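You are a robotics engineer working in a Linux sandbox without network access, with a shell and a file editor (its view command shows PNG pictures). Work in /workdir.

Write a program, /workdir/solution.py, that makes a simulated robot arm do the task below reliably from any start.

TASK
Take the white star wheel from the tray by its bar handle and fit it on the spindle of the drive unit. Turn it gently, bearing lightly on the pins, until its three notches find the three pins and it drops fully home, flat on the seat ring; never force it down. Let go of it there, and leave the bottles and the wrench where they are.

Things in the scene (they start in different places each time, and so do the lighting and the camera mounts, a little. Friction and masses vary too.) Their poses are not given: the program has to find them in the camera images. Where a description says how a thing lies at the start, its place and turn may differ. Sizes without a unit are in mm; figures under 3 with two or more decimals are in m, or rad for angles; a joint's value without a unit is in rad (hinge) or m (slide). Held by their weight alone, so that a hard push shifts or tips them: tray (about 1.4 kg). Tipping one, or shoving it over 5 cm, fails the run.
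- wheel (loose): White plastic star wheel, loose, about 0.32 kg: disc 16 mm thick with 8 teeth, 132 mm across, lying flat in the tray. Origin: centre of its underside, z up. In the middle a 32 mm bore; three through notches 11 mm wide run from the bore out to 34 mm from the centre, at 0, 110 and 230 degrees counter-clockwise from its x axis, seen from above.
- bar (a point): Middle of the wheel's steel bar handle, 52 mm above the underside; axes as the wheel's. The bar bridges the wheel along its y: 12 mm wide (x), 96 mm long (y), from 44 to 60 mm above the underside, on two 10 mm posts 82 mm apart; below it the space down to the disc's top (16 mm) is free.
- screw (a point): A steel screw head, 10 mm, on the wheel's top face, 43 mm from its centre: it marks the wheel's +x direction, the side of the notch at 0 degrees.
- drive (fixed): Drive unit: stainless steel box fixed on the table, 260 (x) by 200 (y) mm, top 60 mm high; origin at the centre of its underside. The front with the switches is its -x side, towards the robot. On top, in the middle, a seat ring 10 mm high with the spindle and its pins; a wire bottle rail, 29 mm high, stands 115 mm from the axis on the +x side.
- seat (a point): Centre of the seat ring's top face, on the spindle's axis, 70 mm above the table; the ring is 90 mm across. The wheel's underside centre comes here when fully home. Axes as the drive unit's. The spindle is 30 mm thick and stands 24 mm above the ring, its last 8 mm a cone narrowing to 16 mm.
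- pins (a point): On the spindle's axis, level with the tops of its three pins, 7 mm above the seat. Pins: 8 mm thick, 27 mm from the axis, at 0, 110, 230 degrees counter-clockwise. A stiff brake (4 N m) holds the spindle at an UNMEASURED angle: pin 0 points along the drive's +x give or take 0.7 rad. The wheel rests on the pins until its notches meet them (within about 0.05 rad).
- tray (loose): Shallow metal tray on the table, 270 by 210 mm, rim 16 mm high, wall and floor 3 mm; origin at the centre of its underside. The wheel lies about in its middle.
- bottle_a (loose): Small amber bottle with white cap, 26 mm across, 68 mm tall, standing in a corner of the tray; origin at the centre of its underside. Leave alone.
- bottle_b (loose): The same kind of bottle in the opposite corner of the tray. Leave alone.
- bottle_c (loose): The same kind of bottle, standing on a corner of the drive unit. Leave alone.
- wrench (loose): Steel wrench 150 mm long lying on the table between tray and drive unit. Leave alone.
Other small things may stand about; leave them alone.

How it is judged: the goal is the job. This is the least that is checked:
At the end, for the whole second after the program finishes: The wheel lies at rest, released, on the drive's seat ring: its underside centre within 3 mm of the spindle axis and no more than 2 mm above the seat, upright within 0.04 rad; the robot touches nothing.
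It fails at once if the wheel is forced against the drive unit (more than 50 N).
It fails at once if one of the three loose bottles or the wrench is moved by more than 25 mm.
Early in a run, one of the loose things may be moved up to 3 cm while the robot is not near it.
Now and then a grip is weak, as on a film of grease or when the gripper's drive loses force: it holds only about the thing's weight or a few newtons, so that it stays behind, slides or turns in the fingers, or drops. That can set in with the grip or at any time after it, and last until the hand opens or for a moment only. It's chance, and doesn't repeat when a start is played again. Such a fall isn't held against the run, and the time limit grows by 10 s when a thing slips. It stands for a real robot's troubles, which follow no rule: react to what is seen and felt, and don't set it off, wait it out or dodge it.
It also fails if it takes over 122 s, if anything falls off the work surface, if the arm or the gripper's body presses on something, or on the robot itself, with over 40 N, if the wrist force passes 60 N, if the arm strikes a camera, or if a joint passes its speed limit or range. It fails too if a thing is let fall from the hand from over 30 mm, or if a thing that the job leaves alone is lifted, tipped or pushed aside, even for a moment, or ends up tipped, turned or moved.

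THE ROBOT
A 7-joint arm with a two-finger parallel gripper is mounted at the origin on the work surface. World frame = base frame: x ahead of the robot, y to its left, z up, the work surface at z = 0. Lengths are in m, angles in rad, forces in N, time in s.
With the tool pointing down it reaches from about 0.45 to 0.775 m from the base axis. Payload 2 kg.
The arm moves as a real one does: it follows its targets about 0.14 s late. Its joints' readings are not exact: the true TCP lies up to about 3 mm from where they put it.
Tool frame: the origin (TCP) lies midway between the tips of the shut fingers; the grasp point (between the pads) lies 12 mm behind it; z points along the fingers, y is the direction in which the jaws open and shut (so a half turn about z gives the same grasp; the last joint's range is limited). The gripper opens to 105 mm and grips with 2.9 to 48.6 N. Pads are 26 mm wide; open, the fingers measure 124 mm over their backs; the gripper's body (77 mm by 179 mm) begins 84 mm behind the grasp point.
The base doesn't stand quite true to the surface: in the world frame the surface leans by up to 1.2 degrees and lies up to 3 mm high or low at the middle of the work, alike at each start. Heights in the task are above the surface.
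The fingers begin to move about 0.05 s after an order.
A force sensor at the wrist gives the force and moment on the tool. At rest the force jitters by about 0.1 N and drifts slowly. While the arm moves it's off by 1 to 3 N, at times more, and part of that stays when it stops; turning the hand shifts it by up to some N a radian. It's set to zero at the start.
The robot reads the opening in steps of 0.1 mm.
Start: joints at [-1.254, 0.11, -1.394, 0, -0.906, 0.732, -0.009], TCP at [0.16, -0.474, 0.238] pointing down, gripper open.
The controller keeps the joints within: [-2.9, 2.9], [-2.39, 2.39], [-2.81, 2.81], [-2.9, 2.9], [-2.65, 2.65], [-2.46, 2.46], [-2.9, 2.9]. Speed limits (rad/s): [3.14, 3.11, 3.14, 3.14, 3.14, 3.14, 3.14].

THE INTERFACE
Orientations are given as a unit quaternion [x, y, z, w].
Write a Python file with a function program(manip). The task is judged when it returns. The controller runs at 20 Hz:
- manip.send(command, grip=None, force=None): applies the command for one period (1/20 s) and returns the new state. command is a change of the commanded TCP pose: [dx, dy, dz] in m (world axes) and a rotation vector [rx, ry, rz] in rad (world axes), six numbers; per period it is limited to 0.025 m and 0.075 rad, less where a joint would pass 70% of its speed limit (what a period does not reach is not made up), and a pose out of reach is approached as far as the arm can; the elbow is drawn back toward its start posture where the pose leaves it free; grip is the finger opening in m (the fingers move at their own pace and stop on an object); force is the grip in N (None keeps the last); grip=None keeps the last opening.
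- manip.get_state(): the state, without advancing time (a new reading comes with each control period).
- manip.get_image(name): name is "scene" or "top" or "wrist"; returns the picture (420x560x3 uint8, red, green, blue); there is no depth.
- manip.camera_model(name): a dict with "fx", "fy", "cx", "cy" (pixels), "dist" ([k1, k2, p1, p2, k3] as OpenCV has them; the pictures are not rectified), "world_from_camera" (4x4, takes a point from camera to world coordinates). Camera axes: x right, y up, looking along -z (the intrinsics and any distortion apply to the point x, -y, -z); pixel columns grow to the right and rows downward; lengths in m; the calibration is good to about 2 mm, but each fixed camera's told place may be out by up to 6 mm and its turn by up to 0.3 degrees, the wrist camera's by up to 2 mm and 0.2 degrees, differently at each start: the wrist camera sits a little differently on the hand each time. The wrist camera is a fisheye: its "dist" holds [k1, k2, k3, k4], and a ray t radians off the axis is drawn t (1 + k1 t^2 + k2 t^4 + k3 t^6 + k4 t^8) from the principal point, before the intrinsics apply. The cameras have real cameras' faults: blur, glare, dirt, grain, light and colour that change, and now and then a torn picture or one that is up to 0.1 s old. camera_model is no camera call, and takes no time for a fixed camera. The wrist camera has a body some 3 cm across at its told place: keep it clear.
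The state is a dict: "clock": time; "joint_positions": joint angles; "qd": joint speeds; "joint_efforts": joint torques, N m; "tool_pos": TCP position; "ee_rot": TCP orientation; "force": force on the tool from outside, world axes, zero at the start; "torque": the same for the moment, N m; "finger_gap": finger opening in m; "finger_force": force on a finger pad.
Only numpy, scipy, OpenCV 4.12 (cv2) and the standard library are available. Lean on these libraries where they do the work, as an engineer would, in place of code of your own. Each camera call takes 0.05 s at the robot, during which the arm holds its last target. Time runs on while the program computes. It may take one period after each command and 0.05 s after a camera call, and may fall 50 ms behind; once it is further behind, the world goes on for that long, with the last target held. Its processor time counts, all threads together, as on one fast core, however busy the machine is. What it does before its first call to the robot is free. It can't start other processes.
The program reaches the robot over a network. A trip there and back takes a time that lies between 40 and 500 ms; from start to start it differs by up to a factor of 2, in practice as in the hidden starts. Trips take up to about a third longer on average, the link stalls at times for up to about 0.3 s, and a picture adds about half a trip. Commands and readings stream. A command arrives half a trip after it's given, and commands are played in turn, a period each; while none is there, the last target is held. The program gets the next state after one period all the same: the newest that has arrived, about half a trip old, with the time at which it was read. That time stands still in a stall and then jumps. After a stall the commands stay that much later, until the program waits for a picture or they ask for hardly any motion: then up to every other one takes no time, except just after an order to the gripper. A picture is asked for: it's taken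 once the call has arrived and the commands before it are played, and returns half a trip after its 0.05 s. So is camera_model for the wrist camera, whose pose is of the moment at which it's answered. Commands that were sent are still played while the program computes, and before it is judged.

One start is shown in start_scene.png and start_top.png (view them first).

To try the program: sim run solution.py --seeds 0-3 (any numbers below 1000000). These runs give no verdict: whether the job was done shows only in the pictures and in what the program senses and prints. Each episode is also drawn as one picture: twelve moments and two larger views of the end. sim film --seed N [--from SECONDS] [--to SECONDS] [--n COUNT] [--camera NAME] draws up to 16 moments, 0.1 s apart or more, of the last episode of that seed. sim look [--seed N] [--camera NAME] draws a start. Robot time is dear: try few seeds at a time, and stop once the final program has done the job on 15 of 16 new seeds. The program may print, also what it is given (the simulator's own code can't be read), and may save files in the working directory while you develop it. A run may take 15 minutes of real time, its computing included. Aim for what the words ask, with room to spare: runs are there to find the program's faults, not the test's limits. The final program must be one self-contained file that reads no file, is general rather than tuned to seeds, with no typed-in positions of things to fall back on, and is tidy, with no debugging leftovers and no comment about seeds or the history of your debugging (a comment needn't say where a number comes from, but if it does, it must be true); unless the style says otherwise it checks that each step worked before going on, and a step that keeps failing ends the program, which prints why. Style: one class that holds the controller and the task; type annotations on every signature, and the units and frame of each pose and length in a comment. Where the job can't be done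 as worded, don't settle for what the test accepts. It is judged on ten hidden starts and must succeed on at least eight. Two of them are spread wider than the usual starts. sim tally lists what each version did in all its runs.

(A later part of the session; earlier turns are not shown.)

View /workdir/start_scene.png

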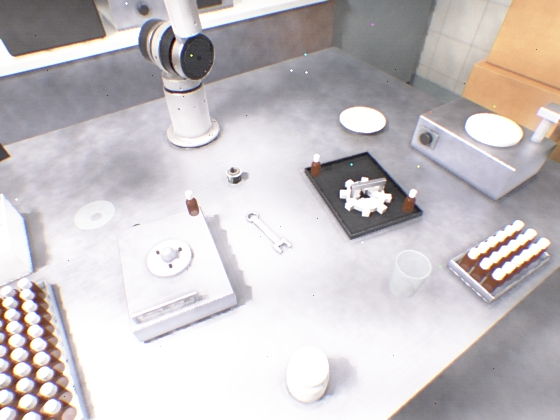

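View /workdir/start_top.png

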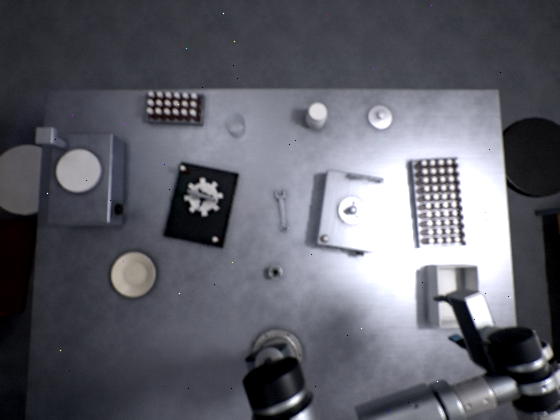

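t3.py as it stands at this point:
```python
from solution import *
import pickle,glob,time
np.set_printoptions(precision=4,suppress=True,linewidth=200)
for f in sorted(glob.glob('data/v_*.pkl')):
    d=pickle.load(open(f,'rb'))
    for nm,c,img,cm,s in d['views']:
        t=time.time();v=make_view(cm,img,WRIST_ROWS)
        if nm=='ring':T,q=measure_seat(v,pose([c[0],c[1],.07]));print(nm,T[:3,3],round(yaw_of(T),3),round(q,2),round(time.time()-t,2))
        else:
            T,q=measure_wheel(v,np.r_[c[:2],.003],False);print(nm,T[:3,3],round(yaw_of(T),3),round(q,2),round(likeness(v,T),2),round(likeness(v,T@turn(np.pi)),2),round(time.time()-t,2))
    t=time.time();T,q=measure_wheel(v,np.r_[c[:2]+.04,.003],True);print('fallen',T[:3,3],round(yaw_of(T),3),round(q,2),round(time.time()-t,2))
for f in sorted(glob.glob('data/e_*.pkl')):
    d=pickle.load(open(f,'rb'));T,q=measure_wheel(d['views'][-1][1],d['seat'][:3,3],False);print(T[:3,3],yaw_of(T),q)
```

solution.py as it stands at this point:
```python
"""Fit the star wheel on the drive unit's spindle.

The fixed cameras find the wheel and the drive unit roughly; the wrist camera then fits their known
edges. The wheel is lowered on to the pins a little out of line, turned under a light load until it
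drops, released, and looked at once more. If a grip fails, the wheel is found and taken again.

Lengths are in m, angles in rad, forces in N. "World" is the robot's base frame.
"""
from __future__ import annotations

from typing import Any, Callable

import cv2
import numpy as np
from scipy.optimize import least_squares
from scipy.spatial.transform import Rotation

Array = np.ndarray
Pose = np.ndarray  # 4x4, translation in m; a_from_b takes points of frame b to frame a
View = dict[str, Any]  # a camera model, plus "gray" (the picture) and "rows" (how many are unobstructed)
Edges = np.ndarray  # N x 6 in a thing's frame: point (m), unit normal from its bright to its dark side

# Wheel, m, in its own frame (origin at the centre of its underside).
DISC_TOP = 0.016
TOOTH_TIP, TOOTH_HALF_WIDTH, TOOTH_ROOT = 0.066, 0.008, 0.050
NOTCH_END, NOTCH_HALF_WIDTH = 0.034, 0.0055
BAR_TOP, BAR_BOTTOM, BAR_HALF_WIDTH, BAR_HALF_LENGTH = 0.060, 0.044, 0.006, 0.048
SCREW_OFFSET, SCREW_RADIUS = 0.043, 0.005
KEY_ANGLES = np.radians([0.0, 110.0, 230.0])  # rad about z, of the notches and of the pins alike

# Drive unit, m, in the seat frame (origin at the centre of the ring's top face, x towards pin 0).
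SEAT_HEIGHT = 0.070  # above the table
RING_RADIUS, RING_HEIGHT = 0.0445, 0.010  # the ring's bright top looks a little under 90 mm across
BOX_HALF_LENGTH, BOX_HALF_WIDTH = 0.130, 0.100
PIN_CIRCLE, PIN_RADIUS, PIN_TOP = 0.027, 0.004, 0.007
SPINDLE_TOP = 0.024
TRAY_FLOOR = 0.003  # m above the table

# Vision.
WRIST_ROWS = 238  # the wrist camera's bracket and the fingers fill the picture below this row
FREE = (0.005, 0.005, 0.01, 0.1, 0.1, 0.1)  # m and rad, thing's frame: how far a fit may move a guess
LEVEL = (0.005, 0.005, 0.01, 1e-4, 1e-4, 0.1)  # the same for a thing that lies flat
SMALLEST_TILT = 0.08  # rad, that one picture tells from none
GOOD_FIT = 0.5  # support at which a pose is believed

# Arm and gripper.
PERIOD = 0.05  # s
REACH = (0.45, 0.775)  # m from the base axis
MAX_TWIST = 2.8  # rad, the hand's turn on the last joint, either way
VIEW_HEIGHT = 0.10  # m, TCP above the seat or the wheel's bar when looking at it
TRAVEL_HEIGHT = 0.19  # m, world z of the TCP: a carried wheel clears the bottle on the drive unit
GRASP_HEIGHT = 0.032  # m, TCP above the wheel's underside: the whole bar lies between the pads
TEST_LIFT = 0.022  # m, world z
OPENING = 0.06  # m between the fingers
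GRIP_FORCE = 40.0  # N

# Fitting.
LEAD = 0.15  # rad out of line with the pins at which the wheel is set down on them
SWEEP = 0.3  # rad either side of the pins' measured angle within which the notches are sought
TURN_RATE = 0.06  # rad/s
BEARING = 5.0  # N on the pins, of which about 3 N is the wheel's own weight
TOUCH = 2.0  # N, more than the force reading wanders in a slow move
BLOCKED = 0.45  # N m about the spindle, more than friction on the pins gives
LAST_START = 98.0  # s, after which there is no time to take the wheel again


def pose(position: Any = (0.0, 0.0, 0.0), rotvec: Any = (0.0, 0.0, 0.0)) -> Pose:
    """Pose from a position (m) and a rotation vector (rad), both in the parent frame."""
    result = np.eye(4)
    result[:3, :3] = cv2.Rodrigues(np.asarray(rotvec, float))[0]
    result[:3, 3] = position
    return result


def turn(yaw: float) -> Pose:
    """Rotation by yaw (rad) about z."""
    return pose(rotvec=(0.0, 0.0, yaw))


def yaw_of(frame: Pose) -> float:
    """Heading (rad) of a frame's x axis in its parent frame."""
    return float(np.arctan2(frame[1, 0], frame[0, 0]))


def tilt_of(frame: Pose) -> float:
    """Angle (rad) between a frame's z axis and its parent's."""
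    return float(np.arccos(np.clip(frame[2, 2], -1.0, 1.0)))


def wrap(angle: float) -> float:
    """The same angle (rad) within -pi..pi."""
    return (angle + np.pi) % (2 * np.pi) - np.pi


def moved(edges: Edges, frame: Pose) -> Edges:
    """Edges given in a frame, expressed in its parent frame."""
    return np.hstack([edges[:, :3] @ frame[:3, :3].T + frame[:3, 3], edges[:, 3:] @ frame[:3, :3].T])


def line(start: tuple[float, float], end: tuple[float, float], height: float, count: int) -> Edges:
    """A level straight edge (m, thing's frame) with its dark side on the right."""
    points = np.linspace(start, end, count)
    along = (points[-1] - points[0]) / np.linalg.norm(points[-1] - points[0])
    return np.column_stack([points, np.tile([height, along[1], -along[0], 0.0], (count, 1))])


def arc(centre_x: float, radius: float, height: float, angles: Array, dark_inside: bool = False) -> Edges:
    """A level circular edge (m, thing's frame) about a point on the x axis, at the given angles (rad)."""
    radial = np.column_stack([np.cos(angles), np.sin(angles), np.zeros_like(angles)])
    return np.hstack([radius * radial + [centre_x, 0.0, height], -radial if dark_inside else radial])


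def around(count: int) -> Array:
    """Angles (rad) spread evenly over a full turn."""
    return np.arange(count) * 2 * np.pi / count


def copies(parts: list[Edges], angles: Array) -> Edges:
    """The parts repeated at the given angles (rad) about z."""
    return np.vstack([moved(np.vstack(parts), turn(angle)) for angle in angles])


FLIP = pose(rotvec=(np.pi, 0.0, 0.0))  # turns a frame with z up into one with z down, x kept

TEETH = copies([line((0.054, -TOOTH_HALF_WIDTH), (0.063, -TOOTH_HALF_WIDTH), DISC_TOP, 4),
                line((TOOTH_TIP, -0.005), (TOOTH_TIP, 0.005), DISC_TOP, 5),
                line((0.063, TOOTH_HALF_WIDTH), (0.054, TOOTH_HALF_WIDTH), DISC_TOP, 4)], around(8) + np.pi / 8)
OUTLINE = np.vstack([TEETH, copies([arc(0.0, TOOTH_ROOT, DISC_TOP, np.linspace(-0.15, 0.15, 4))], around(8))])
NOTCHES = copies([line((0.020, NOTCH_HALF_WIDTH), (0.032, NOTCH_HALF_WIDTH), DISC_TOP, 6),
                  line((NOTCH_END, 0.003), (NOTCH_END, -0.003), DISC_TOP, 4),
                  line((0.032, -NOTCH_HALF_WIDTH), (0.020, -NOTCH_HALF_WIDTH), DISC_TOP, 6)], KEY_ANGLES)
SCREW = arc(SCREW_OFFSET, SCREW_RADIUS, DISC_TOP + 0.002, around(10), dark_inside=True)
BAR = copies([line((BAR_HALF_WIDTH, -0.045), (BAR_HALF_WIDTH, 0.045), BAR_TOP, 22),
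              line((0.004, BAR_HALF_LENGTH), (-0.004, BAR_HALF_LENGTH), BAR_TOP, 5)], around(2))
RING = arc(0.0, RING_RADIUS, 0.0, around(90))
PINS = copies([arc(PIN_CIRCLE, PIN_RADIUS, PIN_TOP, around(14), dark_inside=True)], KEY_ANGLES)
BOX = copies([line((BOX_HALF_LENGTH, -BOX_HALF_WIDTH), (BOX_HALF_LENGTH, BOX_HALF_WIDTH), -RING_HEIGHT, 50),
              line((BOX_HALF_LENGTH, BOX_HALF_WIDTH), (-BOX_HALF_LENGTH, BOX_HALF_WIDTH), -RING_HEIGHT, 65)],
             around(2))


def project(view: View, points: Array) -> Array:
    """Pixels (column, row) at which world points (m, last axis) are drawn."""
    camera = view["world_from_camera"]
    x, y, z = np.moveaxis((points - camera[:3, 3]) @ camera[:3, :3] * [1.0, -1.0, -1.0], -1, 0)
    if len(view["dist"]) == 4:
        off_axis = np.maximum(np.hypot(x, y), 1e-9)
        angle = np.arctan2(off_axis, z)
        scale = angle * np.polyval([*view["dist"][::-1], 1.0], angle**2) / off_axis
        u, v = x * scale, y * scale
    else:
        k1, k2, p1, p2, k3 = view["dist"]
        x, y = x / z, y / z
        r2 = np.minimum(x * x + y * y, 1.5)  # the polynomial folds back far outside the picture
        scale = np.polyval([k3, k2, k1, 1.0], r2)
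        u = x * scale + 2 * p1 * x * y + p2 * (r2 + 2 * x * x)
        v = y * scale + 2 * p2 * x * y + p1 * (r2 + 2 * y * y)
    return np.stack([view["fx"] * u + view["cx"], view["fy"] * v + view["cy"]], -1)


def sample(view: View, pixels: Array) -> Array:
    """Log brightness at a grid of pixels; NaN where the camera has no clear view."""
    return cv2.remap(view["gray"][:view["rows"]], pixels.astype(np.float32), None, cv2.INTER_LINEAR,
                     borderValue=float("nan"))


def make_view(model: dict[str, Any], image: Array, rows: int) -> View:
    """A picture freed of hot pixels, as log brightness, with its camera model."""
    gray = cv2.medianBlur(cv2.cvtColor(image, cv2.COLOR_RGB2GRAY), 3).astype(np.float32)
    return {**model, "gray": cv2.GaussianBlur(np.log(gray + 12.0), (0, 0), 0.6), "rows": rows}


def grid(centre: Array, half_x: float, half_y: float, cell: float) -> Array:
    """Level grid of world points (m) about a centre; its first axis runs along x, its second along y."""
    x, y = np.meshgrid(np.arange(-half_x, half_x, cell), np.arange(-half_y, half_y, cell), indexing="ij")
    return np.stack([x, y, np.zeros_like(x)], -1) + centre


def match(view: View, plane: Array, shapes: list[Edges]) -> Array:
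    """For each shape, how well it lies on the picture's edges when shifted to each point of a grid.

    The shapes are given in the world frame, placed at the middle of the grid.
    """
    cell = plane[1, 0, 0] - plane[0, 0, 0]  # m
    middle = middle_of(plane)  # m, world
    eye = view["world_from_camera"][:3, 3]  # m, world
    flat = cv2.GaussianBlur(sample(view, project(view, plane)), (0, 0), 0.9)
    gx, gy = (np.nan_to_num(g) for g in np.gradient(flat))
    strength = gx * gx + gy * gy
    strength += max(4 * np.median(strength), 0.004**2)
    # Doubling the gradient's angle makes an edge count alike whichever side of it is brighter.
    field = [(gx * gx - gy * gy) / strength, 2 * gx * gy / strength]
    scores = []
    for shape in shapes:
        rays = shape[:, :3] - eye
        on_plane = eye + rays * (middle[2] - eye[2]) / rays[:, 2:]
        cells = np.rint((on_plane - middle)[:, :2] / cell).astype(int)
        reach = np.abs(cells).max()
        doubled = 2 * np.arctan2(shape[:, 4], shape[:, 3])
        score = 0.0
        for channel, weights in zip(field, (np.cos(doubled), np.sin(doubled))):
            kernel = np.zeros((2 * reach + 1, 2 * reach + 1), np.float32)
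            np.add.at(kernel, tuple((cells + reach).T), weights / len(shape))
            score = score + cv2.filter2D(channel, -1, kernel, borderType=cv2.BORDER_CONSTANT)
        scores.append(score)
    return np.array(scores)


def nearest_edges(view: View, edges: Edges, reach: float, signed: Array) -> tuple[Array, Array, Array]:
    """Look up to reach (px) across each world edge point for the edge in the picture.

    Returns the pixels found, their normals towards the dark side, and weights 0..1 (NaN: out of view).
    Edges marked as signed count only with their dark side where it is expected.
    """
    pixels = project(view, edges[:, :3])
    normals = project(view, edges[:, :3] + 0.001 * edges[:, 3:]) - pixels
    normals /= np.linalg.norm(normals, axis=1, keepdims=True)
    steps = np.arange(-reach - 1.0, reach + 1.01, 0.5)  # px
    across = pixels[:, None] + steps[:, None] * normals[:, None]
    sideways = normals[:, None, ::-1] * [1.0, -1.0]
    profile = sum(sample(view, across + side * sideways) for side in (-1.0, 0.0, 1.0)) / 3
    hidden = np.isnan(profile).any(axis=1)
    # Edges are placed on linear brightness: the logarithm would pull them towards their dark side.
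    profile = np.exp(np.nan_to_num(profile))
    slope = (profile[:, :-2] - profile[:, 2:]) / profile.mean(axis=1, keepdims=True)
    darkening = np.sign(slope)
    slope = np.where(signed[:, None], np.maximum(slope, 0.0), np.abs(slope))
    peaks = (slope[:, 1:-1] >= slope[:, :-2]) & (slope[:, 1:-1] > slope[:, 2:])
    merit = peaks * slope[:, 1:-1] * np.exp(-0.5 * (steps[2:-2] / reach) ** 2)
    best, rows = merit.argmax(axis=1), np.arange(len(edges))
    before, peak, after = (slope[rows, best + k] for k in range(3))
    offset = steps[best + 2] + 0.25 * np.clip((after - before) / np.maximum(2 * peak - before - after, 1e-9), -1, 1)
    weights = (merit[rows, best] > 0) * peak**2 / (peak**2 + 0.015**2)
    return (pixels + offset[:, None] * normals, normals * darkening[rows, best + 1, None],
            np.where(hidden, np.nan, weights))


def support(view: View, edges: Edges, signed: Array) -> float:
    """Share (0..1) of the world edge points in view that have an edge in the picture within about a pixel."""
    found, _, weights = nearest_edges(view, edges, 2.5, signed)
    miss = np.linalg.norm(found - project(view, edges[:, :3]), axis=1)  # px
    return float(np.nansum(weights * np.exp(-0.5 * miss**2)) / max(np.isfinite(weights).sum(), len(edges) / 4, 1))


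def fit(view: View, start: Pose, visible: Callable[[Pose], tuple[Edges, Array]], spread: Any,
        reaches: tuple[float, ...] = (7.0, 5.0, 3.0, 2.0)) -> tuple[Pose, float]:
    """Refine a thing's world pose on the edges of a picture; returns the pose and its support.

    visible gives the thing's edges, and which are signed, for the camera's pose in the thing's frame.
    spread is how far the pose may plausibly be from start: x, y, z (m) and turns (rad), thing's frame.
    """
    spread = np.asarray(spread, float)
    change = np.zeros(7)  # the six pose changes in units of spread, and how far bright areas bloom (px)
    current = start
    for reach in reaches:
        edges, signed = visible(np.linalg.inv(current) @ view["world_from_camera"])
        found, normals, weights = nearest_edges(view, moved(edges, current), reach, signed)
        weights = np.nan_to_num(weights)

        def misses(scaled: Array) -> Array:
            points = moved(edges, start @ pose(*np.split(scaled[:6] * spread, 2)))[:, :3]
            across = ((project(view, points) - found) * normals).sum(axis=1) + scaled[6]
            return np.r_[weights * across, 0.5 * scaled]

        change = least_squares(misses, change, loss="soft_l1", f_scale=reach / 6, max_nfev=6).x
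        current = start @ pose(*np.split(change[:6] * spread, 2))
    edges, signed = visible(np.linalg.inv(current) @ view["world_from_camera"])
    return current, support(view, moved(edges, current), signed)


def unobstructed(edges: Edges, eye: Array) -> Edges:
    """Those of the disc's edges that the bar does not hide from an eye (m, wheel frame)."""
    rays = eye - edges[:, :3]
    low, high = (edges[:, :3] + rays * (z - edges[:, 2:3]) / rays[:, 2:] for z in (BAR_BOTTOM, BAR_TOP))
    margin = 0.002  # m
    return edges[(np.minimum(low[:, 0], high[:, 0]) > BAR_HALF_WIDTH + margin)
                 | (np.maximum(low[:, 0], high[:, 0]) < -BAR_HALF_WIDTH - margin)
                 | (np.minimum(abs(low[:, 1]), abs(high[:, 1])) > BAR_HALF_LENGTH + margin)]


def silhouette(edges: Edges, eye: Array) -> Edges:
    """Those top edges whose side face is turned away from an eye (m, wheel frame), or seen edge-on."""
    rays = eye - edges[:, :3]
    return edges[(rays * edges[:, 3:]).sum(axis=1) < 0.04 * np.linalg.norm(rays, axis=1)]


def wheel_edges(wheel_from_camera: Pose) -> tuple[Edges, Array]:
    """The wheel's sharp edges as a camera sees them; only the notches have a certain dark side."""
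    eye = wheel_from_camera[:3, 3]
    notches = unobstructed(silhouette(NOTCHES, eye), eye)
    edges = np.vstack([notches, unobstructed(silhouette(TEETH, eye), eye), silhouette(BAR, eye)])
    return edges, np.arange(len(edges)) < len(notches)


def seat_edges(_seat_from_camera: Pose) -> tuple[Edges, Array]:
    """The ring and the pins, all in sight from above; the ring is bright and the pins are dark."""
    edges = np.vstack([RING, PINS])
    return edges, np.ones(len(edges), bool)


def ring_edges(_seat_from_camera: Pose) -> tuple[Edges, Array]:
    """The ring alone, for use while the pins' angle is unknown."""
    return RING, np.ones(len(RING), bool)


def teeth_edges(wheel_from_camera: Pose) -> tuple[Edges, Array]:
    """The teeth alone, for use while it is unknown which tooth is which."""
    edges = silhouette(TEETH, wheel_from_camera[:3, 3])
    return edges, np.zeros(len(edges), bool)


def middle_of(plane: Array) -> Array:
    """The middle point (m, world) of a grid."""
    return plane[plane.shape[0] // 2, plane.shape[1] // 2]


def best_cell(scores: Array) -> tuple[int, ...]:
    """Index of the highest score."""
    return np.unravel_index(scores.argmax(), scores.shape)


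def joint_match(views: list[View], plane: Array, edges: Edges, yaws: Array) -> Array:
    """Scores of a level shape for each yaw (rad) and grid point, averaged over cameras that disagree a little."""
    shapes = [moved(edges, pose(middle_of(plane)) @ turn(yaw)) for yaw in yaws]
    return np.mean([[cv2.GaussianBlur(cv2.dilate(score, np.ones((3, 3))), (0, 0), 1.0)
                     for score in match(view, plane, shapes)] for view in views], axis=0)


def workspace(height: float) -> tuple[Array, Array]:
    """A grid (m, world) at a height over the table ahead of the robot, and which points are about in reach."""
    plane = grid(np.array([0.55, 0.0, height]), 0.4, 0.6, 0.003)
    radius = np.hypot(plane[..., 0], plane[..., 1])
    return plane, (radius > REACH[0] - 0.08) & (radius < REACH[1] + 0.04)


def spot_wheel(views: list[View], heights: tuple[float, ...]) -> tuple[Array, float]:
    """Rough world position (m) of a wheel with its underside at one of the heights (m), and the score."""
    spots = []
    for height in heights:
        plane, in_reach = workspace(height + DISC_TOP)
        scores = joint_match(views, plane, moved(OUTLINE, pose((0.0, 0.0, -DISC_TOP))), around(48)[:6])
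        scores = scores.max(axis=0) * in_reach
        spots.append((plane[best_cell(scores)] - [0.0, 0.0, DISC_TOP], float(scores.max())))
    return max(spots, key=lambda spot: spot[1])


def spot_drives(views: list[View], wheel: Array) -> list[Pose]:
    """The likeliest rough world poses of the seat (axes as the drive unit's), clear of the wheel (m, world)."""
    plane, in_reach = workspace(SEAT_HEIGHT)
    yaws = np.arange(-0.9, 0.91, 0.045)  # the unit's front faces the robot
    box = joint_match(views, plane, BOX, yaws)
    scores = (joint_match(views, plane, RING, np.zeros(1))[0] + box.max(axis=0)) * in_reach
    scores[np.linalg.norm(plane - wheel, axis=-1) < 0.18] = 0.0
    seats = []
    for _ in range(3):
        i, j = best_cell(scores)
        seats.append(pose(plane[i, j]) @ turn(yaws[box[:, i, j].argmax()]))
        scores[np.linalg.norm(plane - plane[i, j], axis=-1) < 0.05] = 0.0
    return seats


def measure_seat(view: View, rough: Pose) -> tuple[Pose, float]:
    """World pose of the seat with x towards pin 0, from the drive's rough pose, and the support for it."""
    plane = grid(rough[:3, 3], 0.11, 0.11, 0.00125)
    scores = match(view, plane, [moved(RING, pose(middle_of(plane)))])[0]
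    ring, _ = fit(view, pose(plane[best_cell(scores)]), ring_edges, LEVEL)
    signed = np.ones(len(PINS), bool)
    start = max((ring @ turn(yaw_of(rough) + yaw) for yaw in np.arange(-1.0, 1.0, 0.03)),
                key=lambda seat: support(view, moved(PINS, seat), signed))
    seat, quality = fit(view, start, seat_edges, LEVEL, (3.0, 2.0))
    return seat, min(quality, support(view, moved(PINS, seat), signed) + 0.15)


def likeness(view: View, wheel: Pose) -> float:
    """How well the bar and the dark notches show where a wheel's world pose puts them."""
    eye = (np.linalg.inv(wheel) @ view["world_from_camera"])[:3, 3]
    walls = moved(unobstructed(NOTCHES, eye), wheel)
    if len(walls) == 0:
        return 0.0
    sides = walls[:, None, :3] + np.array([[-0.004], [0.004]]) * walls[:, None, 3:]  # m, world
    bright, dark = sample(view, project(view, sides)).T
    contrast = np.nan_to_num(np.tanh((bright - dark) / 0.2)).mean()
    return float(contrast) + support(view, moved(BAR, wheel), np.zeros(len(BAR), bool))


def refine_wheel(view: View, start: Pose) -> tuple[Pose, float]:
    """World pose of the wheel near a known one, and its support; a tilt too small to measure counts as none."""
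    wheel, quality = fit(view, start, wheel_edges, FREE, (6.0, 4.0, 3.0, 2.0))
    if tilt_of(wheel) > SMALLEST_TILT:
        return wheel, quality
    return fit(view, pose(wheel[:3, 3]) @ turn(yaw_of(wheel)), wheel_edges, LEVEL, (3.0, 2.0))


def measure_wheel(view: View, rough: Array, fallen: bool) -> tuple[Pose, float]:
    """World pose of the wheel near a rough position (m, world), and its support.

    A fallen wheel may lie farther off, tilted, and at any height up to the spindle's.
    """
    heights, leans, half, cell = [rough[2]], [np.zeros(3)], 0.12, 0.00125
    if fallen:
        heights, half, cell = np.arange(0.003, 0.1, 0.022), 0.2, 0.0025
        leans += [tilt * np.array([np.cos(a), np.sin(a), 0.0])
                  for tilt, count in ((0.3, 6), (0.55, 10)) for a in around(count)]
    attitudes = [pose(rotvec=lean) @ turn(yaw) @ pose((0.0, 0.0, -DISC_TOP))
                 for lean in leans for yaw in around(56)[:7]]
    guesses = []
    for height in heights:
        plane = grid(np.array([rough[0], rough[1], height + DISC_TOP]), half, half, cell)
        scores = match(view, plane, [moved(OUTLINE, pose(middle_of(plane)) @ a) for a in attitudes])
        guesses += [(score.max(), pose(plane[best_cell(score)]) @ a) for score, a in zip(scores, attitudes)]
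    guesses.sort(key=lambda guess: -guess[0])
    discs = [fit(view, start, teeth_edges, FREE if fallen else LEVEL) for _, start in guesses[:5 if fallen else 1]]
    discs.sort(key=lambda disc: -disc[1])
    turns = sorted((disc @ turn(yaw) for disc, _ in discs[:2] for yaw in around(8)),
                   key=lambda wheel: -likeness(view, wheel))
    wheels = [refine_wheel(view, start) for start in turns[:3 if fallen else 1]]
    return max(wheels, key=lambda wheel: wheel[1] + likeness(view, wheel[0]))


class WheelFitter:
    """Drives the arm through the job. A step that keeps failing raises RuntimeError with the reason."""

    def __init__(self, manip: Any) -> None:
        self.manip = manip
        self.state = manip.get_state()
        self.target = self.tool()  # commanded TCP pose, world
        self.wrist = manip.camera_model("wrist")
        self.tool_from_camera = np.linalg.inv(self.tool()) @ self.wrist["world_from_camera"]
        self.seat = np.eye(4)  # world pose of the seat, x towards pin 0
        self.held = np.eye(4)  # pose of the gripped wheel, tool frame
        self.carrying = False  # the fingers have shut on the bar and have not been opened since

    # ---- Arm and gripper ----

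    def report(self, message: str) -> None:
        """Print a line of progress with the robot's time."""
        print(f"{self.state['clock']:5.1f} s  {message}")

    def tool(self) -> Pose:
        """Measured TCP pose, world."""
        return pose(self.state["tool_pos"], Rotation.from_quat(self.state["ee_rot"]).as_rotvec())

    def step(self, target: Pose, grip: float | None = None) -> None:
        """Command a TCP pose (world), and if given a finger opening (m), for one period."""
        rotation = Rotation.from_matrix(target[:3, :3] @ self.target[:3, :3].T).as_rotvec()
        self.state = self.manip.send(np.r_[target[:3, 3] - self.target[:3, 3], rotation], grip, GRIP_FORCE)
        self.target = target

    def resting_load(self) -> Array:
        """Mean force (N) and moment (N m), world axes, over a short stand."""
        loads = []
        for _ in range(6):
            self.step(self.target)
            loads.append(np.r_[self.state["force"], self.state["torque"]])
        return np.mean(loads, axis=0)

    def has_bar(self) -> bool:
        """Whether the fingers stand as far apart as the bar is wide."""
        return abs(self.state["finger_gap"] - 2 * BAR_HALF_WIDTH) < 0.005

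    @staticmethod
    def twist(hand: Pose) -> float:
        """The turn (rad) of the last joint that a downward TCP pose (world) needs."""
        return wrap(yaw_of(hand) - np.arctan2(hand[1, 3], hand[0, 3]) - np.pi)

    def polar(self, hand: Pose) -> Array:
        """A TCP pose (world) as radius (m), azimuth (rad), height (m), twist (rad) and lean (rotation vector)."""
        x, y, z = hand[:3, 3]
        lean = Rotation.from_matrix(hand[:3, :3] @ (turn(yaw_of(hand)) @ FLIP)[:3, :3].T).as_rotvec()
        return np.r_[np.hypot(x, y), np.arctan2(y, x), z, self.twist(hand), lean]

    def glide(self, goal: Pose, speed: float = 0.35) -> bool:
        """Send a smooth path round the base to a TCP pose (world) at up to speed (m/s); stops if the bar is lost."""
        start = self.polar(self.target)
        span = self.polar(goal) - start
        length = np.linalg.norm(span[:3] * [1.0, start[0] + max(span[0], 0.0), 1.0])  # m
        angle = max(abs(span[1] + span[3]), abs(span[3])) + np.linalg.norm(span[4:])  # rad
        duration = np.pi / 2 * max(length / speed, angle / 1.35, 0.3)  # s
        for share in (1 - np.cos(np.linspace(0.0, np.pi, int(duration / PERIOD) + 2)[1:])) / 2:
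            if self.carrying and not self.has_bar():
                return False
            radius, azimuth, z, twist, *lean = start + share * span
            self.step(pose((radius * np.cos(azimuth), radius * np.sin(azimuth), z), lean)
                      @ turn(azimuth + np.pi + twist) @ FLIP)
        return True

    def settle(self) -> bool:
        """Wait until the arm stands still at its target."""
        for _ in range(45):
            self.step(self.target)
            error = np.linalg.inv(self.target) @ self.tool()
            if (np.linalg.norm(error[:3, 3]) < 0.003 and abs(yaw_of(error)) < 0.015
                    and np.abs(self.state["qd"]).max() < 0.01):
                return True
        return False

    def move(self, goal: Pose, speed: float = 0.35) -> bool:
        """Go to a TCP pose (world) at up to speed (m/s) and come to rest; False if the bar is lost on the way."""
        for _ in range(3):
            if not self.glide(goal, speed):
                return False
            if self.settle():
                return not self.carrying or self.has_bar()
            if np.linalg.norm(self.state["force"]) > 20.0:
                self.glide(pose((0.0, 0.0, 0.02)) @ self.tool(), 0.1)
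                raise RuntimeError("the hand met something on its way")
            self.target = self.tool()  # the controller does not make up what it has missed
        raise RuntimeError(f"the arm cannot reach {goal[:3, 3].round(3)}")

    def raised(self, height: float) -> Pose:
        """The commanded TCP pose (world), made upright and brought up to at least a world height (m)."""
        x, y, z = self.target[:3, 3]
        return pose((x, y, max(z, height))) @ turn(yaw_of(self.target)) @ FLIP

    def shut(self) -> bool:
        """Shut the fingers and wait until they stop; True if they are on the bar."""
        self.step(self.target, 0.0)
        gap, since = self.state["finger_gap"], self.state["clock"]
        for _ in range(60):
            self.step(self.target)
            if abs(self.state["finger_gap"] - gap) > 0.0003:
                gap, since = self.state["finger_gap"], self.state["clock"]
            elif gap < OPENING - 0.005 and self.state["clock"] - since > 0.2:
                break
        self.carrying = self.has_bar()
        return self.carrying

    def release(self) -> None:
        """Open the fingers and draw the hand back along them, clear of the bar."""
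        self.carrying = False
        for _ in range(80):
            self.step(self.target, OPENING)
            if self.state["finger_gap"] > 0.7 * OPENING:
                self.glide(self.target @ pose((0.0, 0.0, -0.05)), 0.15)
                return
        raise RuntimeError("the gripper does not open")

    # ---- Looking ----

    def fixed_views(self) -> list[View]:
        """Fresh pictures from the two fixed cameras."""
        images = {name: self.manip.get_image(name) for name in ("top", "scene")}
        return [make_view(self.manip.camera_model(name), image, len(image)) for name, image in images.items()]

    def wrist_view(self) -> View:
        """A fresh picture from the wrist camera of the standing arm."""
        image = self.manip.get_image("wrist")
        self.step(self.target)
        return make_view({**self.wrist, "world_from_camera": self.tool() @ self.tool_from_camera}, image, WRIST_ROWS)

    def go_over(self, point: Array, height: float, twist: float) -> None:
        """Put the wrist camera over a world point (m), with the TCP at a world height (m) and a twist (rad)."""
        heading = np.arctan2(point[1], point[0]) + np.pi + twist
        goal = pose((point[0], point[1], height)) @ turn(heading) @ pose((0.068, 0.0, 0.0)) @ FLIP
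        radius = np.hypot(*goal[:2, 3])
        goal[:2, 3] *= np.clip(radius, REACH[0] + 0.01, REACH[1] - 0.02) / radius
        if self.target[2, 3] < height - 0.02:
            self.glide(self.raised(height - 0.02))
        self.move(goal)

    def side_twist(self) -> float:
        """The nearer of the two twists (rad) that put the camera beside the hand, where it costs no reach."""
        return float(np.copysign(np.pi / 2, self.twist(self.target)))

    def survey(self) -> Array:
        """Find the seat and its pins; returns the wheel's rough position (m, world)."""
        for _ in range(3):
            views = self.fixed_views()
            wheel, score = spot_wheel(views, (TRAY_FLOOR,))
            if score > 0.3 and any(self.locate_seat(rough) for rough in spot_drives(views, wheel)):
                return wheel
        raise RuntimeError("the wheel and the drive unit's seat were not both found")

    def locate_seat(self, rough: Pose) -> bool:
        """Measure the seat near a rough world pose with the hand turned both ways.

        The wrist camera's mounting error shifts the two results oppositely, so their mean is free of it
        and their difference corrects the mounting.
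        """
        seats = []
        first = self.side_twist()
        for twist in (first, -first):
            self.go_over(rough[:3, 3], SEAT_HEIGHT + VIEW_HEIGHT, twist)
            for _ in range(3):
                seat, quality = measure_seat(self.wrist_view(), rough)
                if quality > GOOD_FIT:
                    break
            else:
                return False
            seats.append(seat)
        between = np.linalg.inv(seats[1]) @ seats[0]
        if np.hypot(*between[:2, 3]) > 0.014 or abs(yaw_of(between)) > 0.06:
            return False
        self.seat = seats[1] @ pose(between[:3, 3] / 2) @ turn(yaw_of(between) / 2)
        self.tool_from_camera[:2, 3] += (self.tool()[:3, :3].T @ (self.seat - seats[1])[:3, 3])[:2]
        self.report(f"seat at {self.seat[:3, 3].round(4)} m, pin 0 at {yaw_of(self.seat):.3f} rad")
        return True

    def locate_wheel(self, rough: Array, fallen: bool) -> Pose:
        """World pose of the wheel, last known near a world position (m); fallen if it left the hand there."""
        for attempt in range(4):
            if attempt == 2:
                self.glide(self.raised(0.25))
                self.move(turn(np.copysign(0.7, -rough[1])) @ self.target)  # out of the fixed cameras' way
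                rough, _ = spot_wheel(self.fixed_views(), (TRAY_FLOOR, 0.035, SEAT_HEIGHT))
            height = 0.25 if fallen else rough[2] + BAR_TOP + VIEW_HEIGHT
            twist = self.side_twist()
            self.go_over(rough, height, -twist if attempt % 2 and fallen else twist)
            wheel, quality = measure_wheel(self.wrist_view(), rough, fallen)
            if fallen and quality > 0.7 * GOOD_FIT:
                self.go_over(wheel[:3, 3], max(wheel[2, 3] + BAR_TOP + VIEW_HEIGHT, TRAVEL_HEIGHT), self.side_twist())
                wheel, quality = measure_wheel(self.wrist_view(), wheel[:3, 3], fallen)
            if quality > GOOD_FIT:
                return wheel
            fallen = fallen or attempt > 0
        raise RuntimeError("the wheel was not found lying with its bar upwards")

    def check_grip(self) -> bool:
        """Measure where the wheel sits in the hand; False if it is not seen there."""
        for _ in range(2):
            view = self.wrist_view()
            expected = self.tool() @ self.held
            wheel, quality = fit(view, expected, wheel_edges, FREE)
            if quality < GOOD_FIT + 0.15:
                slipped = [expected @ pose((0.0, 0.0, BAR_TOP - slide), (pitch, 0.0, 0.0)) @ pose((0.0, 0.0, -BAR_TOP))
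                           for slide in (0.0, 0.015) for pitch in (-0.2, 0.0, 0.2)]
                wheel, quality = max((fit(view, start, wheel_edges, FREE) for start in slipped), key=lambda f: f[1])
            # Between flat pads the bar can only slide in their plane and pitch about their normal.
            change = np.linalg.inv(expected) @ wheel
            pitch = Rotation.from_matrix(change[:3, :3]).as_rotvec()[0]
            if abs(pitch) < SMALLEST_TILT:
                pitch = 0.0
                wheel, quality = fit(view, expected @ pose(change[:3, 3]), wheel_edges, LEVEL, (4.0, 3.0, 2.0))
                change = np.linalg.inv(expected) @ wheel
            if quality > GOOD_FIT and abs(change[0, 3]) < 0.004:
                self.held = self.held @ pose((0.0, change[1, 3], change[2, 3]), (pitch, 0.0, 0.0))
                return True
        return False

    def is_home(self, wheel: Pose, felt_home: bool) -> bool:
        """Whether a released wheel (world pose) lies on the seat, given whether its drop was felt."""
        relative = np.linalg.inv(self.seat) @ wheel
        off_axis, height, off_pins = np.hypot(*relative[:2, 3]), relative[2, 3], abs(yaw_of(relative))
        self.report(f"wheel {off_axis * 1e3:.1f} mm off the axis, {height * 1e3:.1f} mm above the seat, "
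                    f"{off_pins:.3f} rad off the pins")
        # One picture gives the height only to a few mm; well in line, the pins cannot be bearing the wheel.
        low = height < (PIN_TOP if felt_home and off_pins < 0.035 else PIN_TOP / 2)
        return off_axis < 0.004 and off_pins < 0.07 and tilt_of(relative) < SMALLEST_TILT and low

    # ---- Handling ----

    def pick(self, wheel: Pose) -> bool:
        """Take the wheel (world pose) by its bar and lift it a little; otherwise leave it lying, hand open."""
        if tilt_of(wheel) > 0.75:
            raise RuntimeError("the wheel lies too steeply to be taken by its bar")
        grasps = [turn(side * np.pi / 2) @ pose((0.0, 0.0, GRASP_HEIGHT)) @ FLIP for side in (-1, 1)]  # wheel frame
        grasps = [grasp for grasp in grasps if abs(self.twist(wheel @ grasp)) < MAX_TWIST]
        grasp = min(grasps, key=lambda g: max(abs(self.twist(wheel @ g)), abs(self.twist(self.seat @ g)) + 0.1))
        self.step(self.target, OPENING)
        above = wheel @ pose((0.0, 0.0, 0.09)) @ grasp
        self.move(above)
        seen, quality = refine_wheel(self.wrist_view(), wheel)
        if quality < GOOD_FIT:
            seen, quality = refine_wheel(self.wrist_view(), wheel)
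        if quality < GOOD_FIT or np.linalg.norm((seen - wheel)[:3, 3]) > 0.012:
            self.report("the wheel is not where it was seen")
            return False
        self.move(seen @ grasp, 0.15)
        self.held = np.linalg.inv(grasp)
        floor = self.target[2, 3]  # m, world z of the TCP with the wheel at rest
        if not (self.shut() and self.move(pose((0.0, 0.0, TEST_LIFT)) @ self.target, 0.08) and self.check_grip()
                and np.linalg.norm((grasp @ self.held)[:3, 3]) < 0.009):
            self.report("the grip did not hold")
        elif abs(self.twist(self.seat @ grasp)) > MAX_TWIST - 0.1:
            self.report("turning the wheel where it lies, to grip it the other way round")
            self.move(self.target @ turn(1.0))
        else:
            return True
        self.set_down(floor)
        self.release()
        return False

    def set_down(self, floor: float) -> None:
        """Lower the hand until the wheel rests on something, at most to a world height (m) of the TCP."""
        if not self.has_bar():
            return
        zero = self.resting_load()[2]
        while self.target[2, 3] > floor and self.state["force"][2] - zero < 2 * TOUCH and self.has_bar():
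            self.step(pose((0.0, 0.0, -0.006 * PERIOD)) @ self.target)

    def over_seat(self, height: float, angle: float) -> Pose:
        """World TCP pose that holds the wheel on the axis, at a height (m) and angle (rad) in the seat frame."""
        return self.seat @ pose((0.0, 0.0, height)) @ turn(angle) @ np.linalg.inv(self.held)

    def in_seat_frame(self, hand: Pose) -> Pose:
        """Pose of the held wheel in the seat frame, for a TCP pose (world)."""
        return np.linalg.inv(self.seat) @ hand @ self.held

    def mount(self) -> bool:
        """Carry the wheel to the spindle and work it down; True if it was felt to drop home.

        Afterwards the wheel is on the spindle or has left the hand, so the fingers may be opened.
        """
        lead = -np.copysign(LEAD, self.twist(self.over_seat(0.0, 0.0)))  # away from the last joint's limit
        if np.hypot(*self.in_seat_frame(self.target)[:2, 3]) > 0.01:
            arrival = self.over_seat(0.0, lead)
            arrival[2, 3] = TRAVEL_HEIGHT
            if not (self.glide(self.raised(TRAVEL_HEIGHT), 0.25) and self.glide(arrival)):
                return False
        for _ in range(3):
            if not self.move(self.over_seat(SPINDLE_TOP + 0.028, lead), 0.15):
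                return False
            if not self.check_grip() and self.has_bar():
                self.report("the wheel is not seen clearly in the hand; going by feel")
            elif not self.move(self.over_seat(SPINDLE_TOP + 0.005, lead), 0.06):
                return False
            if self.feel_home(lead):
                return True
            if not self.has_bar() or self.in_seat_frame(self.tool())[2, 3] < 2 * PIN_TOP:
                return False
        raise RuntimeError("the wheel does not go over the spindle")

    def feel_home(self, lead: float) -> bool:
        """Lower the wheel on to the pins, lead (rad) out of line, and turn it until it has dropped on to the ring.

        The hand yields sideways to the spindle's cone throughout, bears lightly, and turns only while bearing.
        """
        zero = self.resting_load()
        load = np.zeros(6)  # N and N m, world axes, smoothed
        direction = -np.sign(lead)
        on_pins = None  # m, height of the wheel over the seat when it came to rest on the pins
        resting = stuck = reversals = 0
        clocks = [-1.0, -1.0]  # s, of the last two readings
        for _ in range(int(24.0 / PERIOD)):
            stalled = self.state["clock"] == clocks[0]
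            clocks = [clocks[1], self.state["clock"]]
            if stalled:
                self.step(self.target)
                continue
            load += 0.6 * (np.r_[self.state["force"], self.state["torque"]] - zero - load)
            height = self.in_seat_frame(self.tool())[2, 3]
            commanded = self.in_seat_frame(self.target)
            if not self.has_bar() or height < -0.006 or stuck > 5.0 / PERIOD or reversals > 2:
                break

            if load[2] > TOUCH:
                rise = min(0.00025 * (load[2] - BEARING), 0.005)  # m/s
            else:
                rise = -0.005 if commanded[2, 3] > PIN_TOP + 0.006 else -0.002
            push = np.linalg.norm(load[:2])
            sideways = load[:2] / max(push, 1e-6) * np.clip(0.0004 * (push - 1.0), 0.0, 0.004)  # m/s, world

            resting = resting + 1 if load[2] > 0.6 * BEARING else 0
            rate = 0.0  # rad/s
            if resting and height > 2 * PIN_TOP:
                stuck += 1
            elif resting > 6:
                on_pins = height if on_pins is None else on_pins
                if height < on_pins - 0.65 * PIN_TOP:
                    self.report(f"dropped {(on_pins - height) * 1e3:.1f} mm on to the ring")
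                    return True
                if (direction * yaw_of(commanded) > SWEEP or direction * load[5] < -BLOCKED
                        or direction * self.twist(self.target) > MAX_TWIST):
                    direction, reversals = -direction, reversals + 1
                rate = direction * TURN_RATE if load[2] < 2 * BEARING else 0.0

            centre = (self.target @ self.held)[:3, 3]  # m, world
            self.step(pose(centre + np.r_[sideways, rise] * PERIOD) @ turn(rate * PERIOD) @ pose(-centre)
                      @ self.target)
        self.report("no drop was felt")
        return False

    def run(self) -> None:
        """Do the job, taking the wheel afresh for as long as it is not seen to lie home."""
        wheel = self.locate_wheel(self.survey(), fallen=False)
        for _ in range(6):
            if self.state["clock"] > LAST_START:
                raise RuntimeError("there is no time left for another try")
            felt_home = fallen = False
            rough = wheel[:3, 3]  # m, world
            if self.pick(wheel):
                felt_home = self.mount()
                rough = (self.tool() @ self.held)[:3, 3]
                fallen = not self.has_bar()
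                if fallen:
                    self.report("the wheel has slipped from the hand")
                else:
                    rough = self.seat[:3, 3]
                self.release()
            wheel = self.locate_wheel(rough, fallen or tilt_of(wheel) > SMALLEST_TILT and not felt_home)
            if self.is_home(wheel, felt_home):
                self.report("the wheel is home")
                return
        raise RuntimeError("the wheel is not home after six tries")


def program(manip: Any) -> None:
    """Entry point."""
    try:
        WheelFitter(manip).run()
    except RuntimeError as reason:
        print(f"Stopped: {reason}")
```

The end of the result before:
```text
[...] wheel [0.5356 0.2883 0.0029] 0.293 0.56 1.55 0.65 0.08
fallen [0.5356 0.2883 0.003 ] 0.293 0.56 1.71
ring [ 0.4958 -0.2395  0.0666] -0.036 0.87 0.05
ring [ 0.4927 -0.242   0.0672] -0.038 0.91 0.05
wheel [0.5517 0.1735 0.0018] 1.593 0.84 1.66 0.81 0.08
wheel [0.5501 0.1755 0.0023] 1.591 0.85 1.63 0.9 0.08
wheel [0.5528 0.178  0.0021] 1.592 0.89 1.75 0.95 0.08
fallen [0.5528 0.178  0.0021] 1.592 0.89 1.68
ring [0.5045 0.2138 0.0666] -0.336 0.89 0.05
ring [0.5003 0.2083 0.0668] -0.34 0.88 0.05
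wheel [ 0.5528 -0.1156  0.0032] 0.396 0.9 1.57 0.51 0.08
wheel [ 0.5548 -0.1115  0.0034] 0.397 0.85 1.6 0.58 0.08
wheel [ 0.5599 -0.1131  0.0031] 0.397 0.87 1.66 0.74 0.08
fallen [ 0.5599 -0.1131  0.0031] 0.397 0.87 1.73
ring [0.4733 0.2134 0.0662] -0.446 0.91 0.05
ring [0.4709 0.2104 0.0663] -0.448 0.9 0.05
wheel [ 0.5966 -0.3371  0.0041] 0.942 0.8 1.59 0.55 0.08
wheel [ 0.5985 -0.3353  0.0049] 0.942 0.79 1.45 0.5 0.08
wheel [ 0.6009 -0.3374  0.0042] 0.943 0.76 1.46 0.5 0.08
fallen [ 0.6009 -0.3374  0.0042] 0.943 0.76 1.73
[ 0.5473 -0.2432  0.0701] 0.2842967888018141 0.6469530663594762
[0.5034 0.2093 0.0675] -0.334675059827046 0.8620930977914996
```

```bash
cd /workdir; python3 - <<'E'
s=open('vis.py').read()
s=s.replace('''def support(view: View, edges: Edges, signed: Array) -> float:
    """Share (0..1) of the world edge points in view that have an edge in the picture within about a pixel."""
    found, _, weights = nearest_edges(view, edges, 2.5, signed)
    miss = np.linalg.norm(found - project(view, edges[:, :3]), axis=1)  # px
''','''def support(view: View, edges: Edges, signed: Array, bloom: float = 0.0) -> float:
    """Share (0..1) of the world edge points in view that have an edge in the picture within about a pixel.

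    bloom (px) is how far the picture's bright areas spread over its dark ones.
    """
    found, normals, weights = nearest_edges(view, edges, 2.5, signed)
    miss = ((project(view, edges[:, :3]) - found) * normals).sum(axis=1) + bloom  # px
''')
s=s.replace("return current, support(view, moved(edges, current), signed)","return current, support(view, moved(edges, current), signed, change[6])")
open('vis.py','w').write(s)
E
cat vis.py task.py > solution.py; cat solution.py dev.py > run_dev.py; python3 t3.py | head -6; sim run run_dev.py --seeds 8-11
```

```text
ring [ 0.5487 -0.2428  0.069 ] 0.283 0.93 0.06
ring [ 0.5448 -0.2445  0.0693] 0.28 0.95 0.05
wheel [0.5344 0.2834 0.0034] 0.294 0.77 1.59 0.73 0.08
wheel [0.5327 0.2853 0.0017] 0.292 0.9 1.69 0.9 0.08
wheel [0.5356 0.2883 0.0029] 0.293 0.8 1.55 0.65 0.08
fallen [0.5356 0.2883 0.003 ] 0.293 0.8 1.71
seed 8: ran (54.5 s, 1.1 s of it while the program computed)
  peaks (forces smoothed over 0.04 s; joint_speed as a share of its limit): {'wrist_N': 9.07, 'joint_speed': 0.43}
  printed:
      6.0 s   seat [ 0.5066 -0.1717  0.0674] 0.151 (drive 0.18) q=0.92
     11.0 s   seat [ 0.5017 -0.173   0.0668] 0.146 (drive 0.18) q=0.94
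     11.0 s  seat at [ 0.5041 -0.1724  0.0671] m, pin 0 at 0.149 rad
     13.8 s   wheel [0.5968 0.1392 0.0034] -0.148 tilt 0.00 q=0.85 like=1.61 opp=0.88 False
     23.3 s  grip True [ 0.      0.6044 -2.5976] 0.00 F=40.0
     27.5 s  grip True [ 0.      0.4665 -0.9915] 0.00 F=40.0
     49.0 s  dropped 6.8 mm on to the ring
     49.0 s  feel 20.5s peakFz 11.9 lat 4.9 Mz 0.09 end [-1.5311 -0.2688  1.8619] 0.048 twist -1.04
     52.9 s   wheel [ 0.503  -0.1732  0.0687] 0.193 tilt 0.00 q=0.87 like=1.63 opp=0.34 False
     52.9 s  wheel 1.4 mm off the axis, 1.6 mm above the seat, 0.044 rad off the pins
     52.9 s  the wheel is home
    /workdir/data/r_0.5041_-0.1724.pkl
seed 9: ran (59.54 s, 1.08 s of it while the program computed)
  peaks (forces smoothed over 0.04 s; joint_speed as a share of its limit): {'wrist_N': 18.06, 'joint_speed': 0.42}
  printed:
      8.1 s   seat [0.5605 0.2605 0.0677] 0.092 (drive 0.18) q=0.87
     13.2 s   seat [0.5593 0.259  0.0679] 0.092 (drive 0.18) q=0.91
     13.2 s  seat at [0.5599 0.2598 0.0678] m, pin 0 at 0.092 rad
     16.9 s   wheel [ 0.5523 -0.3114  0.0041] 1.312 tilt 0.00 q=0.86 like=1.65 opp=0.75 False
     23.9 s  grip True [-0.      0.9742 -3.3992] 0.00 F=40.0
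     29.1 s  grip True [-0.     -0.0662 -1.1355] 0.00 F=40.0
     54.5 s  no drop was felt
     54.5 s  feel 24.3s peakFz 20.1 lat 8.5 Mz 0.07 end [-0.3695 -1.5165  8.4255] 0.019 twist -1.89
     58.0 s   wheel [0.5589 0.2593 0.0693] 0.093 tilt 0.00 q=0.76 like=1.52 opp=0.80 False
     58.0 s  wheel 1.1 mm off the axis, 1.5 mm above the seat, 0.001 rad off the pins
     58.0 s  the wheel is home
    /workdir/data/r_0.5599_0.2598.pkl
seed 10: ran (47.16 s, 1.03 s of it while the program computed)
  peaks (forces smoothed over 0.04 s; joint_speed as a share of its limit): {'wrist_N': 7.3, 'joint_speed': 0.43}
  printed:
      6.3 s   seat [ 0.5957 -0.2504  0.0677] 0.391 (drive -0.22) q=0.96
     11.4 s   seat [ 0.5883 -0.2513  0.0677] 0.388 (drive -0.22) q=0.96
     11.4 s  seat at [ 0.592  -0.2509  0.0677] m, pin 0 at 0.389 rad
     14.4 s   wheel [0.5387 0.1529 0.0005] -1.511 tilt 0.00 q=0.86 like=1.53 opp=0.90 False
     22.0 s  grip True [-0.     -0.6072 -3.3   ] 0.00 F=40.0
     27.3 s  grip True [-0.      0.0854 -4.5169] 0.00 F=40.0
     41.7 s  dropped 6.4 mm on to the ring
     41.7 s  feel 13.3s peakFz 10.2 lat 3.3 Mz 0.06 end [-0.7534 -0.1887  1.6549] -0.054 twist 2.31
     45.6 s   wheel [ 0.5915 -0.2519  0.0687] 0.336 tilt 0.00 q=0.86 like=1.60 opp=0.54 False
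     45.6 s  wheel 1.1 mm off the axis, 1.0 mm above the seat, 0.054 rad off the pins
     45.6 s  the wheel is home
    /workdir/data/r_0.5920_-0.2509.pkl
seed 11: ran (42.35 s, 1.06 s of it while the program computed)
  peaks (forces smoothed over 0.04 s; joint_speed as a share of its limit): {'wrist_N': 8.02, 'joint_speed': 0.42}
  printed:
      5.2 s   seat [ 0.4779 -0.2198  0.066 ] -0.118 (drive -0.27) q=0.90
     10.1 s   seat [ 0.4747 -0.223   0.0653] -0.120 (drive -0.27) q=0.93
     10.1 s  seat at [ 0.4763 -0.2214  0.0656] m, pin 0 at -0.119 rad
     13.6 s   wheel [0.4801 0.2967 0.0001] 2.028 tilt 0.00 q=0.87 like=1.67 opp=0.81 False
     20.6 s  grip True [-0.     -0.0495 -1.1363] 0.00 F=40.0
     25.5 s  grip True [ 0.     -0.1556  0.9791] 0.00 F=40.0
     37.4 s  dropped 6.4 mm on to the ring
     37.4 s  feel 10.9s peakFz 9.4 lat 3.8 Mz 0.09 end [-0.3542 -0.3852  5.2557] 0.053 twist -1.20
     40.8 s   wheel [ 0.4755 -0.2214  0.0671] -0.070 tilt 0.00 q=0.86 like=1.60 opp=0.28 False
     40.8 s  wheel 0.8 mm off the axis, 1.5 mm above the seat, 0.049 rad off the pins
     40.8 s  the wheel is home
    /workdir/data/r_0.4763_-0.2214.pkl
seed 8 drawn, picture: /workdir/pics/film_22_8.png
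seed 9 drawn, picture: /workdir/pics/film_22_9.png
seed 10 drawn, picture: /workdir/pics/film_22_10.png
seed 11 drawn, picture: /workdir/pics/film_22_11.png
4 run
```

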